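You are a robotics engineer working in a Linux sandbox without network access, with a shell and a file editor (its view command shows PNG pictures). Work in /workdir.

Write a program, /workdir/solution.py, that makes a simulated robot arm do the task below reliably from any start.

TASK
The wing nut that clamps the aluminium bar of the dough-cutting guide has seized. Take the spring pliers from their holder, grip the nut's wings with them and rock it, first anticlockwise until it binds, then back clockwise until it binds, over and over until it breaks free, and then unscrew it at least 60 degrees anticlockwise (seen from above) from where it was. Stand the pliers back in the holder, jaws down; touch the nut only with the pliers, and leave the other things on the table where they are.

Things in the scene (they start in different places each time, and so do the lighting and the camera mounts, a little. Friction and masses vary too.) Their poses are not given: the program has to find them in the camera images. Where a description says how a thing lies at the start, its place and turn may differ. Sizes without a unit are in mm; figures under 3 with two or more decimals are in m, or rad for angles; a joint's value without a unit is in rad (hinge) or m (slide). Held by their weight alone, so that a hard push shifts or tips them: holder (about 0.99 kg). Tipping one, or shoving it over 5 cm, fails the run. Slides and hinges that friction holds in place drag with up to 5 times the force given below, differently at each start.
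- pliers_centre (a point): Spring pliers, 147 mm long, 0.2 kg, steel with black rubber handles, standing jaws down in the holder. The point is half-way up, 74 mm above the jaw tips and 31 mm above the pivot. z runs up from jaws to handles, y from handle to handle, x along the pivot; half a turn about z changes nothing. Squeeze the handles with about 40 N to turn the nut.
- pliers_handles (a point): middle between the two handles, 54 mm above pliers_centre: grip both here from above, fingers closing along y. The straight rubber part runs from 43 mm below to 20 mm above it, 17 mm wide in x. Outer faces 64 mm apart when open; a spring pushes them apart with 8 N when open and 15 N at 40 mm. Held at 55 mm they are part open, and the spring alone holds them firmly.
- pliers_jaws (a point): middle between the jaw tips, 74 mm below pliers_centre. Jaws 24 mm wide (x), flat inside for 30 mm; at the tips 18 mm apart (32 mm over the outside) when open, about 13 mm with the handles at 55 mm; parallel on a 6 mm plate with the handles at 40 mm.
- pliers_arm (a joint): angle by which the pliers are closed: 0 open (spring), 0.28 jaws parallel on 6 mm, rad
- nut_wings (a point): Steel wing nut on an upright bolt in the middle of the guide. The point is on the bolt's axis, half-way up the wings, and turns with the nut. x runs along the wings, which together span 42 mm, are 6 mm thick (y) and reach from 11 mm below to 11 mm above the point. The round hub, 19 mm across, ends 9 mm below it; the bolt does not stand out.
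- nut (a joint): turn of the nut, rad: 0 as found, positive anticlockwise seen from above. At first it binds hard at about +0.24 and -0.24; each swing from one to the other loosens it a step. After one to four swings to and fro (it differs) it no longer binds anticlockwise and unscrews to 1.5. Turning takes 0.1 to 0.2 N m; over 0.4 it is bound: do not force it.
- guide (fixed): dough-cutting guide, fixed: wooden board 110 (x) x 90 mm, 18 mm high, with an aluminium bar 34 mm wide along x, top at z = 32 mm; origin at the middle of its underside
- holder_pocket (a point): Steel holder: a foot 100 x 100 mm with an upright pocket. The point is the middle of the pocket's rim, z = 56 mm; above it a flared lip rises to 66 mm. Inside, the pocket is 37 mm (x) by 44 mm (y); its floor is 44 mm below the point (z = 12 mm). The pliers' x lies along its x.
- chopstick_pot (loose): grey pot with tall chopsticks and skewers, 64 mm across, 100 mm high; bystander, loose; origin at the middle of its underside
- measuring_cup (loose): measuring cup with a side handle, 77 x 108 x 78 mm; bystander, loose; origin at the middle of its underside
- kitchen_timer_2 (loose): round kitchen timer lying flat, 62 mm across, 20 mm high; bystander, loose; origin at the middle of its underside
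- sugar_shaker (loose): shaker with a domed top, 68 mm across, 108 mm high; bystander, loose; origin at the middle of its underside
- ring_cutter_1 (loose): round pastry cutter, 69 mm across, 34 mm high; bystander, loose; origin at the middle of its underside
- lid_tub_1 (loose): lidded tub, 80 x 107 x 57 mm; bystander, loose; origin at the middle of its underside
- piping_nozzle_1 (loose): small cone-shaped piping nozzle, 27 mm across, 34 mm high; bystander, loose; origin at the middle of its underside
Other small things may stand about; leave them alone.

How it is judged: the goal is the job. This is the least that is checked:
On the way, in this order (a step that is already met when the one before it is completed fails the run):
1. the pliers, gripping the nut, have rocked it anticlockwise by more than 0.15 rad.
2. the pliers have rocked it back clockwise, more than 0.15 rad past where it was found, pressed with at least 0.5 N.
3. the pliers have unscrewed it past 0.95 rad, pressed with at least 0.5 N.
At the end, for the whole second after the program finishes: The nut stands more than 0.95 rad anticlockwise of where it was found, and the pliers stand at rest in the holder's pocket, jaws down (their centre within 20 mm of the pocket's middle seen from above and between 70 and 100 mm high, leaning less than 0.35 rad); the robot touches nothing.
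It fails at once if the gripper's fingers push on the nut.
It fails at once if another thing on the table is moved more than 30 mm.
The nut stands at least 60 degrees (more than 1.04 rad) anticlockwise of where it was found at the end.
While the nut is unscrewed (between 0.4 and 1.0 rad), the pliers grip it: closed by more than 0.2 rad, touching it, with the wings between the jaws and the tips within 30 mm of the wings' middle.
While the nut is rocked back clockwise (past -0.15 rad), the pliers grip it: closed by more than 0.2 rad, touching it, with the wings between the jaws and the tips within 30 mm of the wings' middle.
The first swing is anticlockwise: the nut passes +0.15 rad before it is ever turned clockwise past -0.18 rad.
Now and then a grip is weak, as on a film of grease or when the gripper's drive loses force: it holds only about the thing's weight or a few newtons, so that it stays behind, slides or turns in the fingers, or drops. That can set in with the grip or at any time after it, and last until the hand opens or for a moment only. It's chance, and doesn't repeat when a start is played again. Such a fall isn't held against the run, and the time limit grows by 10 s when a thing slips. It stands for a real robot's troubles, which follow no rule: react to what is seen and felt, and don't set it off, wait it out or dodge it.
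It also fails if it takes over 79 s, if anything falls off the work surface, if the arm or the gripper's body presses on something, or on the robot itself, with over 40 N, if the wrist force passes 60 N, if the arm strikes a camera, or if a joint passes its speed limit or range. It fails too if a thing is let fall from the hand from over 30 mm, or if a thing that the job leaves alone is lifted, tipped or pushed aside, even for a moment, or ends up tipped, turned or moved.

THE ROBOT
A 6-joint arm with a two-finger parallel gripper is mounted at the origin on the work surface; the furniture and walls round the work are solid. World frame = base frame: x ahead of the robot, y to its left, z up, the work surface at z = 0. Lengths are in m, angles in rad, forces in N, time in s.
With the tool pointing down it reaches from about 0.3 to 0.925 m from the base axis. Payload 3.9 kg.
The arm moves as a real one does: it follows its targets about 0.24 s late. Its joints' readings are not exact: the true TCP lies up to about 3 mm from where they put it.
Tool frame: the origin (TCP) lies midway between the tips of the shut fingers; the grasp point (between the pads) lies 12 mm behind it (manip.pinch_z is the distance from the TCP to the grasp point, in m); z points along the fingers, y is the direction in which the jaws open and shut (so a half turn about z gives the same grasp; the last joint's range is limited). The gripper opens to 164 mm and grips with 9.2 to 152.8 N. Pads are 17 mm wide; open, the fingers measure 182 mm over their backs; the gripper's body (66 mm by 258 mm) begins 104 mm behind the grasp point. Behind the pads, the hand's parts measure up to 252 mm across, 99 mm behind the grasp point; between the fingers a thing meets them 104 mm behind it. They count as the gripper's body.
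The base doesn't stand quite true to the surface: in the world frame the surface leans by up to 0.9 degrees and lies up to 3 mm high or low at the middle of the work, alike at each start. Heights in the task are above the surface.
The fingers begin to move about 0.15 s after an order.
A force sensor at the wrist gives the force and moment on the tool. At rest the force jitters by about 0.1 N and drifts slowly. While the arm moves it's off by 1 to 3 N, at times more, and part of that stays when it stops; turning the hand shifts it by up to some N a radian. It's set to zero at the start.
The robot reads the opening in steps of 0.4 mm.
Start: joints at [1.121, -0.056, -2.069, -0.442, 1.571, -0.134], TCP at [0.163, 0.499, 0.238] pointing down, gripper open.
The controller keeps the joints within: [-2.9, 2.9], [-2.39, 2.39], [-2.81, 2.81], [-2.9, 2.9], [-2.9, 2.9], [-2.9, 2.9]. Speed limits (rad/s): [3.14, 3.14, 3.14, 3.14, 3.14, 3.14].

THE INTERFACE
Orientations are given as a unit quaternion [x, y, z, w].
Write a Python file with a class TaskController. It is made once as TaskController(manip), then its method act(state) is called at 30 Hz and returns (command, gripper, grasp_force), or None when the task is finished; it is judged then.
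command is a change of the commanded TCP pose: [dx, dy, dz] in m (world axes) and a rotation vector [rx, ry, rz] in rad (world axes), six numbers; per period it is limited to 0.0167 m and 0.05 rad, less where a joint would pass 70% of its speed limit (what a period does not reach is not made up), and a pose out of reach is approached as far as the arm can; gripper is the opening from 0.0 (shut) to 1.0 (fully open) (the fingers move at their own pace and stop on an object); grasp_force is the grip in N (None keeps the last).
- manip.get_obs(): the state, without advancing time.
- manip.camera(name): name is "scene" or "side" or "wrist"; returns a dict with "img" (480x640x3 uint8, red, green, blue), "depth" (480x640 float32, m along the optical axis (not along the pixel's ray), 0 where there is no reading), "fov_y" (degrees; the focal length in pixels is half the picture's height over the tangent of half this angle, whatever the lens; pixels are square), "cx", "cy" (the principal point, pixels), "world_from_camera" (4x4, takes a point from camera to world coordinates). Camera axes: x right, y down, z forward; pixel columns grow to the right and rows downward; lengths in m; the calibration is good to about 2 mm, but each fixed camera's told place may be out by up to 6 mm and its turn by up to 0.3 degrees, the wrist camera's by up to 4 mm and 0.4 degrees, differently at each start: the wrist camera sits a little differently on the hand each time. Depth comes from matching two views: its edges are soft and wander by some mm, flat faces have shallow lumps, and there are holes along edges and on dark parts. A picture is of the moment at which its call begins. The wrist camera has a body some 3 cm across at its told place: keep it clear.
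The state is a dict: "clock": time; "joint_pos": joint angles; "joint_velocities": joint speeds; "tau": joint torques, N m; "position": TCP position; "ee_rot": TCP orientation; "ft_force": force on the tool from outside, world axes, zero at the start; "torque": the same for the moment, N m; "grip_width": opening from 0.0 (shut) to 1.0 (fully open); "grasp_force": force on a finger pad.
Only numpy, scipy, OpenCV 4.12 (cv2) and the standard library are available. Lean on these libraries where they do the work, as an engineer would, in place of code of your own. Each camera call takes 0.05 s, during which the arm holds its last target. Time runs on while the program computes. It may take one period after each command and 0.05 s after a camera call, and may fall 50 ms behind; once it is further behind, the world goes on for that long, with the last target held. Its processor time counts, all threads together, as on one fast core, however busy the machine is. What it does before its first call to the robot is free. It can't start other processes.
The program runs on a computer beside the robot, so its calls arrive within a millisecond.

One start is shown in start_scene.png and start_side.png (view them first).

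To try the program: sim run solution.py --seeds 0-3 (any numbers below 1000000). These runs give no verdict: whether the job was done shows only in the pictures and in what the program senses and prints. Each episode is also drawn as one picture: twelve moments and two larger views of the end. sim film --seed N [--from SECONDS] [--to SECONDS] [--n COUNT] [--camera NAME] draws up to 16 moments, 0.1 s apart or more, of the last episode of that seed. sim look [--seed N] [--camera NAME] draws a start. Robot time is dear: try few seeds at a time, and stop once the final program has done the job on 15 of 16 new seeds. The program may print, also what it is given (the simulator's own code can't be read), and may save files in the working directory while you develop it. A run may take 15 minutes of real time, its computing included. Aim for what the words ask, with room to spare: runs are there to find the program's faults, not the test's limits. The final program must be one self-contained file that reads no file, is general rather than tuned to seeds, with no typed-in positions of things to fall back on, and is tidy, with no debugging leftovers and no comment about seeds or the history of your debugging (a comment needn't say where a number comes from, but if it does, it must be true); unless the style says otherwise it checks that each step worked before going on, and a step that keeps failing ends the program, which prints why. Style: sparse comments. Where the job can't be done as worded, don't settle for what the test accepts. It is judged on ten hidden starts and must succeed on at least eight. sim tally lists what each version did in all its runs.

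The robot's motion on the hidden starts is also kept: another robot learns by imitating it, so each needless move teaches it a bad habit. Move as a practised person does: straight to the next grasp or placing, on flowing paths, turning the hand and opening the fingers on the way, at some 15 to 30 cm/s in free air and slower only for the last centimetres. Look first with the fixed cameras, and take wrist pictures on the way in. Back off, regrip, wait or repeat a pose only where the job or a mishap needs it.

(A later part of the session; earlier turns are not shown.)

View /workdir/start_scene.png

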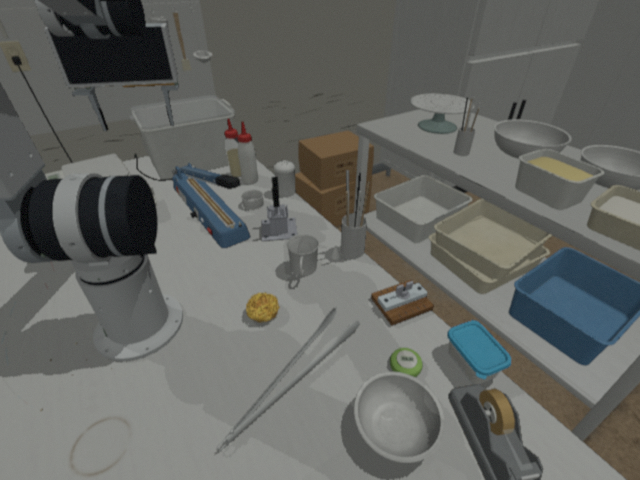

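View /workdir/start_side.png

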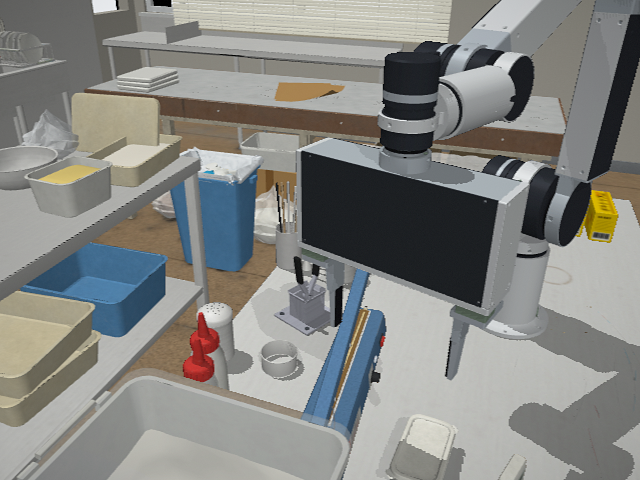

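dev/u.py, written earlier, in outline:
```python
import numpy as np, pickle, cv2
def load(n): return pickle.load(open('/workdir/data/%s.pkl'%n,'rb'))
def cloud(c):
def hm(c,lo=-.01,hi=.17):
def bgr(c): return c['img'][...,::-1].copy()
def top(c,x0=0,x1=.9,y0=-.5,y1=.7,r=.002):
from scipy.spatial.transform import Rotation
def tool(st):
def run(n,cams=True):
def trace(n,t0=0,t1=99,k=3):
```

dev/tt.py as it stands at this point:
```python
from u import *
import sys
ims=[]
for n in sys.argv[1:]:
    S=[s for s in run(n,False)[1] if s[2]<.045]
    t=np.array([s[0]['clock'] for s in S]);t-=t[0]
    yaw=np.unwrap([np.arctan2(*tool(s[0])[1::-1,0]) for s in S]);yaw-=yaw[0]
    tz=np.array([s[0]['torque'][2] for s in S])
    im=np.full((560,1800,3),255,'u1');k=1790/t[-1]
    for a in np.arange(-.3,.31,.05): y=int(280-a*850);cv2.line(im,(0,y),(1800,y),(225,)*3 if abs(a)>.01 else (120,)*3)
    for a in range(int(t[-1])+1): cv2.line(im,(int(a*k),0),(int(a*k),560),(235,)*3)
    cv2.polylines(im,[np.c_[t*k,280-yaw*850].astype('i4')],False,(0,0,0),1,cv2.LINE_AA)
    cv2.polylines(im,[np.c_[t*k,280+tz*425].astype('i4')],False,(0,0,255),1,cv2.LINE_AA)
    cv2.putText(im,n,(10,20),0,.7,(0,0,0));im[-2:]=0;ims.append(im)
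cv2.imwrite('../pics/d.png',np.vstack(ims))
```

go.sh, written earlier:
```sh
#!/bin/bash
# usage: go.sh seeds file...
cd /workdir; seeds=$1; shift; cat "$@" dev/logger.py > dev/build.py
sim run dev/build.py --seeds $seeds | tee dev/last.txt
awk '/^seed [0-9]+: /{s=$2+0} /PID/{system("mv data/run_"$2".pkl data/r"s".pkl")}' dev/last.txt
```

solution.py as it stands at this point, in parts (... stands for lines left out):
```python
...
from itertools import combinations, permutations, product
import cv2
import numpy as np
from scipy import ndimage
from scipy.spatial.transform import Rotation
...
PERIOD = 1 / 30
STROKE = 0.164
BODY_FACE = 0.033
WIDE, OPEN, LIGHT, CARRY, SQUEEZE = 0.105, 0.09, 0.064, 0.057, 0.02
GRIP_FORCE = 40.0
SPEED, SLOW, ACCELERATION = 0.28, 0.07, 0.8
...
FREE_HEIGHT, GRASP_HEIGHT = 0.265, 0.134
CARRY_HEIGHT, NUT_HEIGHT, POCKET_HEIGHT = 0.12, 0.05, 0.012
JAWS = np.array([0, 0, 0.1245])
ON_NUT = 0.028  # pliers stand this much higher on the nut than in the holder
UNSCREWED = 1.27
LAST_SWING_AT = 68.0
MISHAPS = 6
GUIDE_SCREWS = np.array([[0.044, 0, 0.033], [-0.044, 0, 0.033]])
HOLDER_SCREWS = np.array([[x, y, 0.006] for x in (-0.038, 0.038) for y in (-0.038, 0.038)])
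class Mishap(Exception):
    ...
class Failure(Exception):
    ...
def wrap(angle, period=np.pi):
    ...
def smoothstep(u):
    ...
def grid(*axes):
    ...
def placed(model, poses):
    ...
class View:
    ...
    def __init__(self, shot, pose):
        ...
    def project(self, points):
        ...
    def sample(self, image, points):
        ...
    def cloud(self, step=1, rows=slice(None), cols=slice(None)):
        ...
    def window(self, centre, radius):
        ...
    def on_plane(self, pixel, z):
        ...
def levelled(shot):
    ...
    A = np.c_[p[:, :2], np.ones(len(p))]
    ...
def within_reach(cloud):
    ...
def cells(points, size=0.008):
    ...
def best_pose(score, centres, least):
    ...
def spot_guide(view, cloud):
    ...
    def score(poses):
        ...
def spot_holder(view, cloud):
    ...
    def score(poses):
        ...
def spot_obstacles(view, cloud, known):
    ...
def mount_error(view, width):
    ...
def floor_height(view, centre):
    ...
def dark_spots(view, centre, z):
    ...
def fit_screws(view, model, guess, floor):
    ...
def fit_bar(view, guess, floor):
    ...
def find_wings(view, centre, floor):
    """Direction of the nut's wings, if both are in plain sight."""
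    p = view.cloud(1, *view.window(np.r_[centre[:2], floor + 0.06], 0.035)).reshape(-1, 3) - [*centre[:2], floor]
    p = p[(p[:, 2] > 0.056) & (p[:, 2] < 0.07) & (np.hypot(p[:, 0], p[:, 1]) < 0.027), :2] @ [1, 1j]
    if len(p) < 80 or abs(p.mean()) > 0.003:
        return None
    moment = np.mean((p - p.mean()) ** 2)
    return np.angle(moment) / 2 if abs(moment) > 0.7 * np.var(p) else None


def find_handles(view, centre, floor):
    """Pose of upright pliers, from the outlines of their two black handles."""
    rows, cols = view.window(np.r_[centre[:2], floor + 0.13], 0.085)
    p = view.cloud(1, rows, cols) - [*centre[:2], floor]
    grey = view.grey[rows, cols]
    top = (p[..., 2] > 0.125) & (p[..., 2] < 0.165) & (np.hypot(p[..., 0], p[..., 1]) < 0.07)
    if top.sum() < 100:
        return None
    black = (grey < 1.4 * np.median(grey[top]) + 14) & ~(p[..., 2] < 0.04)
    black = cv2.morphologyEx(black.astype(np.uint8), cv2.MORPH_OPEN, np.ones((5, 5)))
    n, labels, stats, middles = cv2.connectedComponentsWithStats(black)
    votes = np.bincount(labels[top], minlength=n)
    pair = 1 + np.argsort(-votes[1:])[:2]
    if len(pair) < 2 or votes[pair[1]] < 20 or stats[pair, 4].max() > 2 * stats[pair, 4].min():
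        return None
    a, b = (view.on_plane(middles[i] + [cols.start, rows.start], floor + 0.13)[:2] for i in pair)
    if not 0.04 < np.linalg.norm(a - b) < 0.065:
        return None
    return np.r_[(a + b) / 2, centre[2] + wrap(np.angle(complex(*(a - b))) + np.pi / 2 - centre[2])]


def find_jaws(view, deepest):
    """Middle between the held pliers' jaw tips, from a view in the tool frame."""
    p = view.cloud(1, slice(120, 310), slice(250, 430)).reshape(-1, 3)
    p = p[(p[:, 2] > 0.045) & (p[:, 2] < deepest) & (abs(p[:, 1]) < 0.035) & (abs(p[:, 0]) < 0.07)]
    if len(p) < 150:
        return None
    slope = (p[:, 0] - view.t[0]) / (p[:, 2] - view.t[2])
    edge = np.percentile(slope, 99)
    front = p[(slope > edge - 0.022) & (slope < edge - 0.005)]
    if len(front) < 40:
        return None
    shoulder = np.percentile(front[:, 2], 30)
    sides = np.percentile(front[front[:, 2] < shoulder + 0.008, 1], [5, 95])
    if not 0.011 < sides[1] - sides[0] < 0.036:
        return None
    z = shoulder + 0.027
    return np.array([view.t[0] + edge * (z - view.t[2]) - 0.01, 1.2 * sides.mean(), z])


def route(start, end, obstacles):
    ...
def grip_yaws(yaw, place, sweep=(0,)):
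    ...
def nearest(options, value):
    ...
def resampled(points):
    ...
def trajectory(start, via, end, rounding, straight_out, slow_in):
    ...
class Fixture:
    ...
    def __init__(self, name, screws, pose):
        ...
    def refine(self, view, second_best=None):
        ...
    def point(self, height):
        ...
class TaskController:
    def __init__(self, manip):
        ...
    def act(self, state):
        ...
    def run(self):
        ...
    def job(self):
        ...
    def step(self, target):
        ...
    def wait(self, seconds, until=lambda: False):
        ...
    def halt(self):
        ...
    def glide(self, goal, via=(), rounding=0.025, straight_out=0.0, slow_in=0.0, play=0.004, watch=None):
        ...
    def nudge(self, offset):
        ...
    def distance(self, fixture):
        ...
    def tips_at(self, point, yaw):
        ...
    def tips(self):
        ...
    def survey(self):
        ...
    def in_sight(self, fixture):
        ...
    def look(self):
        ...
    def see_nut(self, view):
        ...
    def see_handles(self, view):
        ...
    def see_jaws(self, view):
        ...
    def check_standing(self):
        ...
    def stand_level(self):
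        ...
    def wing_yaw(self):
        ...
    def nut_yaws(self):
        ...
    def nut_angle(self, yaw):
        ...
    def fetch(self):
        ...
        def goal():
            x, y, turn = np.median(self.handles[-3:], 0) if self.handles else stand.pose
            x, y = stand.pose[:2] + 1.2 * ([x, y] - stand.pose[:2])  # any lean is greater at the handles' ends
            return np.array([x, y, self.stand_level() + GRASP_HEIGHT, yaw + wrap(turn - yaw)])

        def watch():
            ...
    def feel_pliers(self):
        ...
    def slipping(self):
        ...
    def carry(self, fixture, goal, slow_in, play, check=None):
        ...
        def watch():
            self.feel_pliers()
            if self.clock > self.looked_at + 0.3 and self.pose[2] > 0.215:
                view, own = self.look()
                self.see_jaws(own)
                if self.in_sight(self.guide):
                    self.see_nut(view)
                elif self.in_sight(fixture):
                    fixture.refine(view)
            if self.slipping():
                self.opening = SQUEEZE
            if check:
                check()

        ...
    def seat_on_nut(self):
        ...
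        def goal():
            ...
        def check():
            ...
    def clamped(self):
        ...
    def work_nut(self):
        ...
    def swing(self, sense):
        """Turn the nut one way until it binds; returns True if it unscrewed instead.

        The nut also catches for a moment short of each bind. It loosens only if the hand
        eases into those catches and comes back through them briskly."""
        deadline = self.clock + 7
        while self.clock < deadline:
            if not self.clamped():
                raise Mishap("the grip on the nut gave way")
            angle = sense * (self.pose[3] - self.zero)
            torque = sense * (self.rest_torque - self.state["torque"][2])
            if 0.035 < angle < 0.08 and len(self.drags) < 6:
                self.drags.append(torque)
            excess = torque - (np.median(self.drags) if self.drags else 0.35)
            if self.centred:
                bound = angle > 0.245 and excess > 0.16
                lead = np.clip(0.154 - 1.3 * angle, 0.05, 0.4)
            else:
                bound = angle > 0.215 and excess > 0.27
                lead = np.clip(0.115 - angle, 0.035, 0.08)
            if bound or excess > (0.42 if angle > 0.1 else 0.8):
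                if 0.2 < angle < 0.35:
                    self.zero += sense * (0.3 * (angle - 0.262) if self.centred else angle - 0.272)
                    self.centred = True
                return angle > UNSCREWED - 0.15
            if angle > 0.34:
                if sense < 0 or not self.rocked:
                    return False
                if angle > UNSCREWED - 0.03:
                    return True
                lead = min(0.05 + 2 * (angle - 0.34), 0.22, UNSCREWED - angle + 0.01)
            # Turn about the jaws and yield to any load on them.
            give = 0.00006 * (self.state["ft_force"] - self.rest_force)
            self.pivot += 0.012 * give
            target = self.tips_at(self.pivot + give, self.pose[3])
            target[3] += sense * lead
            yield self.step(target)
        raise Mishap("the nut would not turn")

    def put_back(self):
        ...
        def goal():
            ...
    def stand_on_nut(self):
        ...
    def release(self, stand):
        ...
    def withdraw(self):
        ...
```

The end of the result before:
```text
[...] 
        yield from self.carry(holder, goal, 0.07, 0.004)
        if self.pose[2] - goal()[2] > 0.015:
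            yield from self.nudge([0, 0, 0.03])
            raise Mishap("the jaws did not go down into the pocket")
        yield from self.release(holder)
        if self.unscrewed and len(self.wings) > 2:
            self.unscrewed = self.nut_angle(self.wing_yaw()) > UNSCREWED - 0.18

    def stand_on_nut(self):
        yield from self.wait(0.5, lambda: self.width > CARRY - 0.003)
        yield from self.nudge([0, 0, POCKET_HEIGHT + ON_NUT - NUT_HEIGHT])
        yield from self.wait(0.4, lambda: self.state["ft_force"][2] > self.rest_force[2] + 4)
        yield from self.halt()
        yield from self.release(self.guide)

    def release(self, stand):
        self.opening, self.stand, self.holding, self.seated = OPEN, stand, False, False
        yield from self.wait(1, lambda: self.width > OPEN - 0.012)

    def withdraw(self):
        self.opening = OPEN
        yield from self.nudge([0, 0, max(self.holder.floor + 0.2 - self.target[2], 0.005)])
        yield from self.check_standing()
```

```bash
cd /workdir; python3 - <<'E'
s=open('solution.py').read()
def rep(a,b):
    global s
    assert s.count(a)==1,a
    s=s.replace(a,b)
rep("if len(p) < 80 or abs(p.mean()) > 0.003:","if len(p) < 80 or abs(p.mean()) > 0.006 or not 0.0125 < np.std(p) < 0.016:")
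a=s.index("def find_handles"); b=s.index("def find_jaws")
s=s[:a]+'''def handles_by_outline(view, centre, floor):
    rows, cols = view.window(np.r_[centre[:2], floor + 0.13], 0.085)
    p = view.cloud(1, rows, cols) - [*centre[:2], floor]
    grey = view.grey[rows, cols]
    top = (p[..., 2] > 0.125) & (p[..., 2] < 0.165) & (np.hypot(p[..., 0], p[..., 1]) < 0.07)
    if top.sum() < 100:
        return None
    black = (grey < 1.4 * np.median(grey[top]) + 14) & ~(p[..., 2] < 0.04)
    black = cv2.morphologyEx(black.astype(np.uint8), cv2.MORPH_OPEN, np.ones((5, 5)))
    n, labels, stats, middles = cv2.connectedComponentsWithStats(black)
    votes = np.bincount(labels[top], minlength=n)
    pair = 1 + np.argsort(-votes[1:])[:2]
    if len(pair) < 2 or votes[pair[1]] < 20 or stats[pair, 4].max() > 2 * stats[pair, 4].min():
        return None
    return [complex(*view.on_plane(middles[i] + [cols.start, rows.start], floor + 0.13)[:2]) for i in pair]


def handles_by_depth(view, centre, floor):
    p = view.cloud(1, *view.window(np.r_[centre[:2], floor + 0.15], 0.05)).reshape(-1, 3) - [*centre[:2], floor]
    p = p[(p[:, 2] > 0.147) & (p[:, 2] < 0.165) & (np.hypot(p[:, 0], p[:, 1]) < 0.041), :2] @ [1, 1j]
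    if len(p) < 100:
        return None
    left = (p / np.sqrt(np.mean(p ** 2))).real > 0
    return [complex(*centre[:2]) + p[side].mean() for side in (left, ~left)] if 0.2 < left.mean() < 0.8 else None


def find_handles(view, centre, floor):
    """Pose of standing pliers, from their two black handles."""
    for method in (handles_by_outline, handles_by_depth):
        a, b = method(view, centre, floor) or (0, 0)
        if 0.04 < abs(a - b) < 0.068:
            return np.array([(a + b).real / 2, (a + b).imag / 2, centre[2] + wrap(np.angle(1j * (a - b)) - centre[2])])
    return None


'''+s[b:]
rep("np.median(self.handles[-3:], 0) if","self.handles[-1] if")
rep("self.clock > self.looked_at + 0.3 and self.pose[2] > 0.215:\n                view, own = self.look()\n                self.see_jaws(own)\n",
    "self.clock > self.looked_at + 0.3 and self.pose[2] > 0.203:\n                view, own = self.look()\n                if self.pose[2] > 0.215:\n                    self.see_jaws(own)\n")
open('solution.py','w').write(s)
E
cd dev; cat > t5.py <<'E'
import sys; sys.path.insert(0,'..')
from u import *
import solution as s
bp=s.best_pose
def spy(score,c,least):
    r=bp(score,c,least); c=np.array(c); far=c[np.linalg.norm(c-r[:2],axis=1)>.07]
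    o=bp(score,far,-1); print('%.2f/%.2f'%(score(r[None])[0],0 if o is None else score(o[None])[0]),end=' '); return r
s.best_pose=spy
for n in (0,1,8,10,11,12,13,14,15,16,17):
    C,S=run(n); v=s.levelled(C[0][2]); cl=v.cloud(); print(n,end=' ')
    G=s.Fixture('g',s.GUIDE_SCREWS,s.spot_guide(v,cl)); H=s.Fixture('h',s.HOLDER_SCREWS,s.spot_holder(v,cl)); W=[];D=[]
    for nm,st,c in C[2:]:
        v=s.View(c,c['world_from_camera'])
        vis=lambda F:(lambda uv:75<uv[0]<570 and 68<uv[1]<267)(v.project(F.point(.04)[None].astype('f4'))[0][0])
        if vis(G):
            G.refine(v,s.fit_bar); w=s.find_wings(v,G.pose,G.floor); W.append('-' if w is None else '%.2f'%(s.wrap(w-G.pose[2]-.6)+.6))
        if vis(H) and st['grip_width']>.5 and np.linalg.norm(st['position'][:2]-H.pose[:2])<.05:
            H.refine(v); a,b=s.handles_by_outline(v,H.pose,H.floor),s.handles_by_depth(v,H.pose,H.floor)
            D.append((a is not None,b is not None) if not(a and b) else '%.1f'%(abs(sum(a)-sum(b))*500))
    print(' '.join(W),D)
E
python3 t5.py
```

```text
0 0.43/0.13 1.22/0.25 -0.08 -0.01 -0.01 -0.01 0.05 - 1.32 - ['0.5', '0.6', '1.3']
1 0.58/0.06 0.95/0.34 -0.01 0.00 -0.06 - - 1.27 ['0.8', '1.0', '1.1']
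8 0.38/0.11 0.98/0.27 -0.01 -0.03 -0.04 0.02 -0.01 0.05 0.00 0.04 - - - - - - ['0.4', '0.9']
10 0.46/0.08 1.00/0.23 -0.03 -0.00 -0.00 0.03 - - - - - - - ['0.7', '1.0']
11 0.48/0.09 1.22/0.36 0.05 0.01 0.02 -0.02 -0.05 -0.04 - - 1.27 1.22 1.30 ['1.3', '0.7', '0.9']
12 0.41/0.07 1.19/0.39 0.04 0.03 0.01 -0.03 -0.01 - - 1.27 1.28 ['0.6', '1.4', '1.3', '1.8', '1.4']
13 0.56/0.12 0.93/0.34 -0.02 - - - 1.27 1.31 ['1.0', '0.5', '0.4']
14 0.52/0.04 0.76/0.26 -0.00 0.01 0.00 - - ['1.3', '1.3', '1.0']
15 0.58/0.12 1.20/0.33 -0.02 0.02 0.01 -0.00 0.02 - - 1.29 1.28 ['1.3', '0.3', '0.7']
16 0.83/0.00 1.24/0.33 0.04 0.06 0.01 - ['0.4', '1.3', '0.3']
17 0.55/0.12 1.11/0.32 -0.01 0.04 -0.00 0.02 -0.01 -0.04 0.01 - - 1.29 ['1.1', '1.5', '2.1']
```

```bash
cd /workdir; sim run solution.py --seeds 101-108 | tee dev/f1.txt
```

```text
seed 101: ran (41.45 s, 0.05 s of it while the program computed)
  peaks (forces smoothed over 0.04 s; joint_speed as a share of its limit): {'wrist_N': 14.42, 'joint_speed': 0.51}
  printed:
    Done: the nut is unscrewed and the pliers stand in the holder.
seed 102: ran (31.12 s, 0.06 s of it while the program computed)
  peaks (forces smoothed over 0.04 s; joint_speed as a share of its limit): {'wrist_N': 13.9, 'joint_speed': 0.41}
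  printed:
    Done: the nut is unscrewed and the pliers stand in the holder.
seed 103: ran (22.51 s, 0.06 s of it while the program computed)
  peaks (forces smoothed over 0.04 s; joint_speed as a share of its limit): {'wrist_N': 14.31, 'joint_speed': 0.54}
  printed:
    Done: the nut is unscrewed and the pliers stand in the holder.
seed 104: ran (38.18 s)
  peaks (forces smoothed over 0.04 s; joint_speed as a share of its limit): {'wrist_N': 13.92, 'joint_speed': 0.55}
  printed:
    Done: the nut is unscrewed and the pliers stand in the holder.
seed 105: ran (40.28 s)
  peaks (forces smoothed over 0.04 s; joint_speed as a share of its limit): {'wrist_N': 14.51, 'joint_speed': 0.41}
  printed:
    Done: the nut is unscrewed and the pliers stand in the holder.
seed 106: ran (75.05 s)
  peaks (forces smoothed over 0.04 s; joint_speed as a share of its limit): {'wrist_N': 13.69, 'joint_speed': 0.25}
  printed:
    Stopped: the nut did not come free in time.
seed 107: ran (39.58 s)
  peaks (forces smoothed over 0.04 s; joint_speed as a share of its limit): {'wrist_N': 14.25, 'joint_speed': 0.41}
  printed:
    Done: the nut is unscrewed and the pliers stand in the holder.
seed 108: ran (29.13 s)
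  peaks (forces smoothed over 0.04 s; joint_speed as a share of its limit): {'wrist_N': 13.65, 'joint_speed': 0.44}
  printed:
    Done: the nut is unscrewed and the pliers stand in the holder.
seed 101 drawn, picture: /workdir/pics/film_76_101.png
seed 102 drawn, picture: /workdir/pics/film_76_102.png
seed 103 drawn, picture: /workdir/pics/film_76_103.png
seed 104 drawn, picture: /workdir/pics/film_76_104.png
seed 105 drawn, picture: /workdir/pics/film_76_105.png
seed 106 drawn, picture: /workdir/pics/film_76_106.png
seed 107 drawn, picture: /workdir/pics/film_76_107.png
seed 108 drawn, picture: /workdir/pics/film_76_108.png
8 run
```

```bash
cd /workdir; printf '\nLAST_SWING_AT = 17.0\n' > dev/short.py; dev/go.sh 106 solution.py dev/short.py | grep -v -e PID -e printed; cd dev; python3 tt.py 106; python3 -c "
from u import *
C,S=run(106); W=[c for c in C if c[0]=='wrist'][1:13]
cv2.imwrite('../pics/e.png',np.vstack([np.hstack([bgr(c[2])[:320] for c in W[k:k+3]]) for k in range(0,len(W)-2,3)]))"
```

View /workdir/pics/d.png

View /workdir/pics/e.png

```text
seed 106: ran (28.22 s)
  peaks (forces smoothed over 0.04 s; joint_speed as a share of its limit): {'wrist_N': 13.7, 'joint_speed': 0.25}
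    3.9 fetched [ 0.5005  0.1139 -0.0417] True [[-0.0009, 0.0004, 0.0347], [0.0016, 0.0004, -0.0477]]
    7.1 seated [ 0.4998 -0.1734 -0.024 ] [ 0.02 -0.04 -0.04] [-0.0018  0.0012  0.1256] 5
    22.3 worked 6 [0.18, -0.34, 0.18] [0.18, -0.34] drag 0.14 zero-bar -0.019
    26.1 put back [-0.0015  0.0016  0.1259] wings [-0.36 -0.19 -0.22 -0.27]
    26.9 stands [0.0008 0.0012 0.0724]
    Stopped: the nut did not come free in time.
seed 106 drawn, picture: /workdir/pics/film_77_106.png
1 run
```

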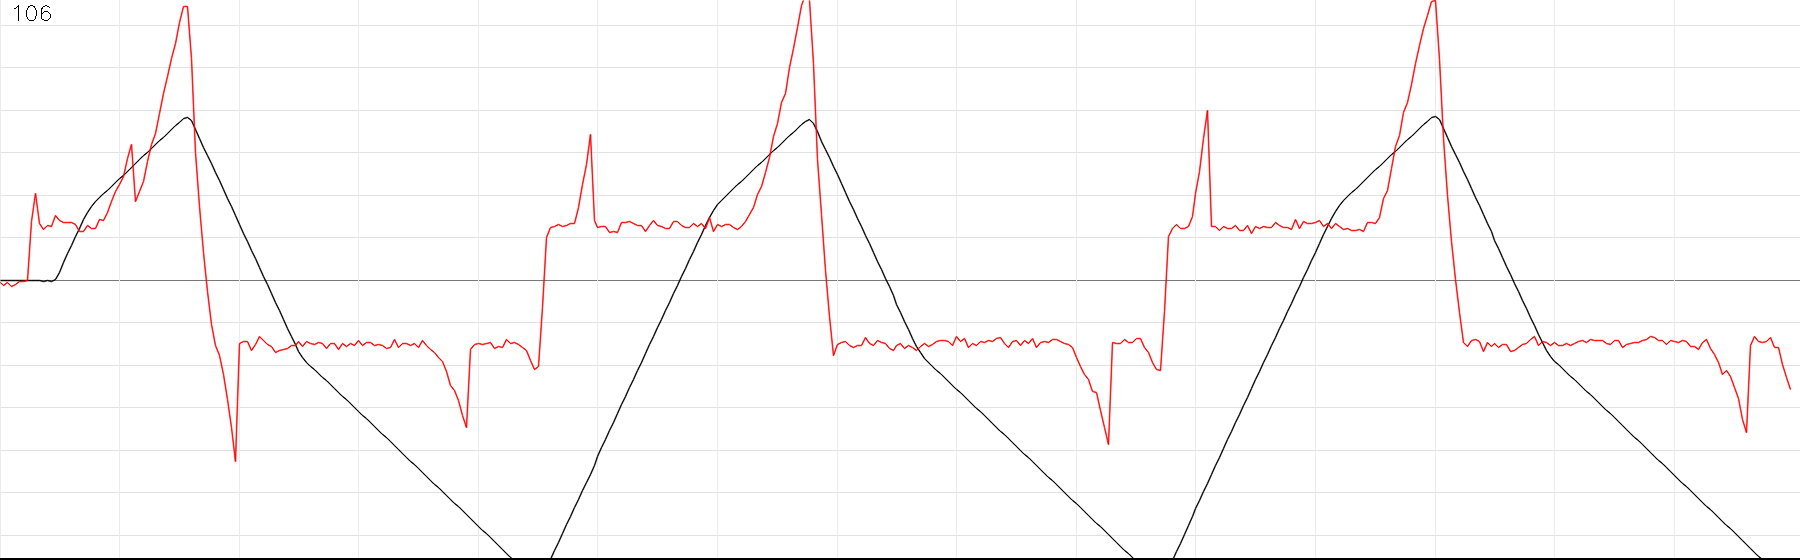

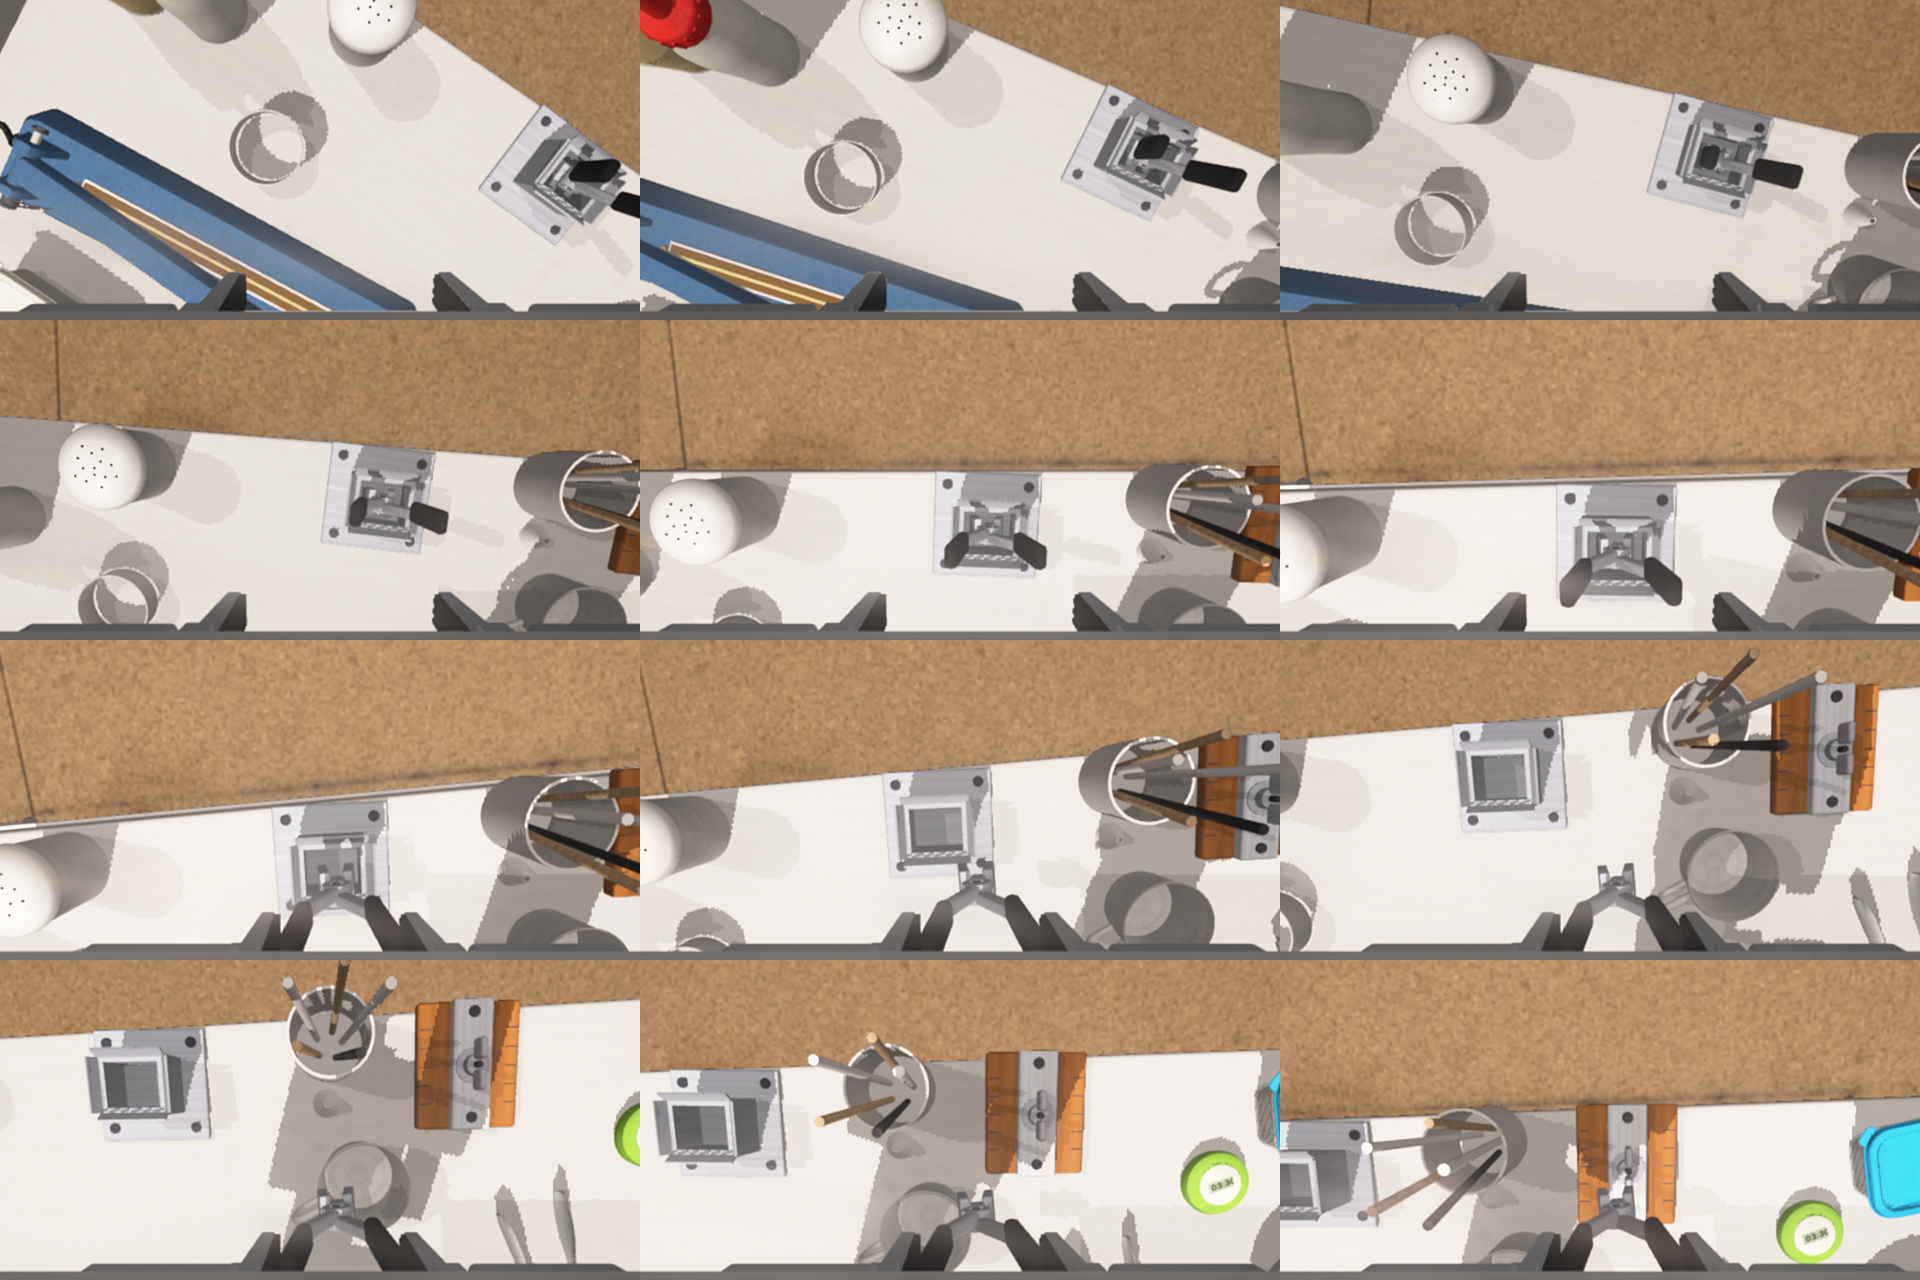

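```bash
cd /workdir; python3 - <<'E'
s=open('solution.py').read()
def rep(a,b):
    global s
    assert s.count(a)==1,a
    s=s.replace(a,b)
a=s.index("            if 0.035 < angle < 0.08"); b=s.index("                if angle > UNSCREWED - 0.03:")
s=s[:a]+'''            if 0.035 < angle < 0.2:
                self.drags = self.drags[-60:] + [torque]
            excess = torque - (np.percentile(self.drags, 25) if self.drags else 0.35)
            # Until a bind has shown where the middle lies, feel the way slowly.
            if self.centred:
                bound = 0.245 < angle < 0.3 and excess > 0.16
                lead = np.clip(0.154 - 1.3 * angle, 0.05, 0.4)
            else:
                bound = 0.09 < angle < 0.45 and excess > 0.29
                lead = np.clip(0.1 - angle, 0.035, 0.08)
            if bound:
                self.zero += sense * (0.3 * (angle - 0.262) if self.centred else angle - 0.274)
                self.centred = True
                return False
            if excess > (0.42 if angle > 0.1 else 0.8):
                self.centred = False
                return angle > UNSCREWED - 0.15
            if sense < 0 and angle > 0.3:
                self.centred = False
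            free_from = 0.34 if self.centred else 0.45
            if angle > free_from:
                if sense < 0 or not self.rocked:
                    return False
'''+s[b:]
rep("2 * (angle - 0.34)","2 * (angle - free_from)")
rep('''            x, y = stand.pose[:2] + 1.2''','''            if len(self.handles) > 1:
                turn = np.median([turn, self.handles[-2][2], stand.pose[2]])
            x, y = stand.pose[:2] + 1.2''')
open('solution.py','w').write(s)
E
cat > dev/inj4.py <<'E'

_wy = TaskController.wing_yaw
_wn = TaskController.work_nut
def _w(self):
    self.zero = self.pose[3] + (0.12 if self.guide.pose[1] > 0 else -0.12)
    yield from _wn(self)
TaskController.work_nut = _w
E
dev/go.sh 106 solution.py | grep -v -e PID -e printed;  dev/go.sh 7,15 solution.py dev/inj4.py | grep -v -e PID -e printed; cd dev; python3 -c "
from u import *
plot([106,7,15])"
```

View /workdir/pics/d.png

```text
seed 106: ran (27.62 s)
  peaks (forces smoothed over 0.04 s; joint_speed as a share of its limit): {'wrist_N': 13.49, 'joint_speed': 0.54}
    3.6 fetched [ 0.5005  0.1139 -0.0417] True [[-0.0009, 0.0004, 0.0347], [0.0016, 0.0004, -0.0477]]
    6.8 seated [ 0.5    -0.1735 -0.0218] [ 0.05 -0.01] [-0.0024  0.0012  0.1246] 5
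    21.6 worked 9 [0.27, -0.26, 0.26] [-0.26, 1.25] drag 0.14 zero-bar -0.048
    25.5 put back [-0.0032  0.0004  0.1245] wings [1.27 1.34 1.28]
    26.3 stands [0.0018 0.0005 0.023 ]
    Done: the nut is unscrewed and the pliers stand in the holder.
seed 106 drawn, picture: /workdir/pics/film_78_106.png
1 run
seed 7: ran (25.82 s)
  peaks (forces smoothed over 0.04 s; joint_speed as a share of its limit): {'wrist_N': 14.47, 'joint_speed': 0.54}
    3.6 fetched [0.4514 0.124  2.6365] True [[0.0, 0.0003, -0.0147], [0.0003, -0.0001, -0.0188]]
    7.0 seated [ 0.4934 -0.2698  0.6439] [0.03 0.02] [-0.0007 -0.0001  0.1244] 6
    19.8 worked 7 [0.27, -0.26, 0.26] [-0.25, 1.24] drag 0.36 zero-bar 0.021
    23.7 put back [-0.0012 -0.      0.1241] wings [1.27]
    24.5 stands [-0.0012  0.0013 -0.0068]
    Done: the nut is unscrewed and the pliers stand in the holder.
seed 15: ran (22.18 s)
  peaks (forces smoothed over 0.04 s; joint_speed as a share of its limit): {'wrist_N': 15.57, 'joint_speed': 0.41}
    4.2 fetched [ 0.4427 -0.114   0.5506] True [[0.0011, -0.0004, -0.0199], [0.0009, 0.0006, -0.0198]]
    7.1 seated [0.4788 0.1721 0.3937] [-0.   -0.    0.    0.02  0.04] [-0.0007  0.0006  0.1233] 4
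    16.4 worked 5 [0.27, -0.26, 0.26] [-0.26, 1.25] drag 0.28 zero-bar 0.003
    20.1 put back [-0.0011  0.001   0.1232] wings [1.27 1.26 1.24]
    20.8 stands [-0.0002  0.0012  0.0049]
    Done: the nut is unscrewed and the pliers stand in the holder.
seed 7 drawn, picture: /workdir/pics/film_80_7.png
seed 15 drawn, picture: /workdir/pics/film_80_15.png
2 run
```

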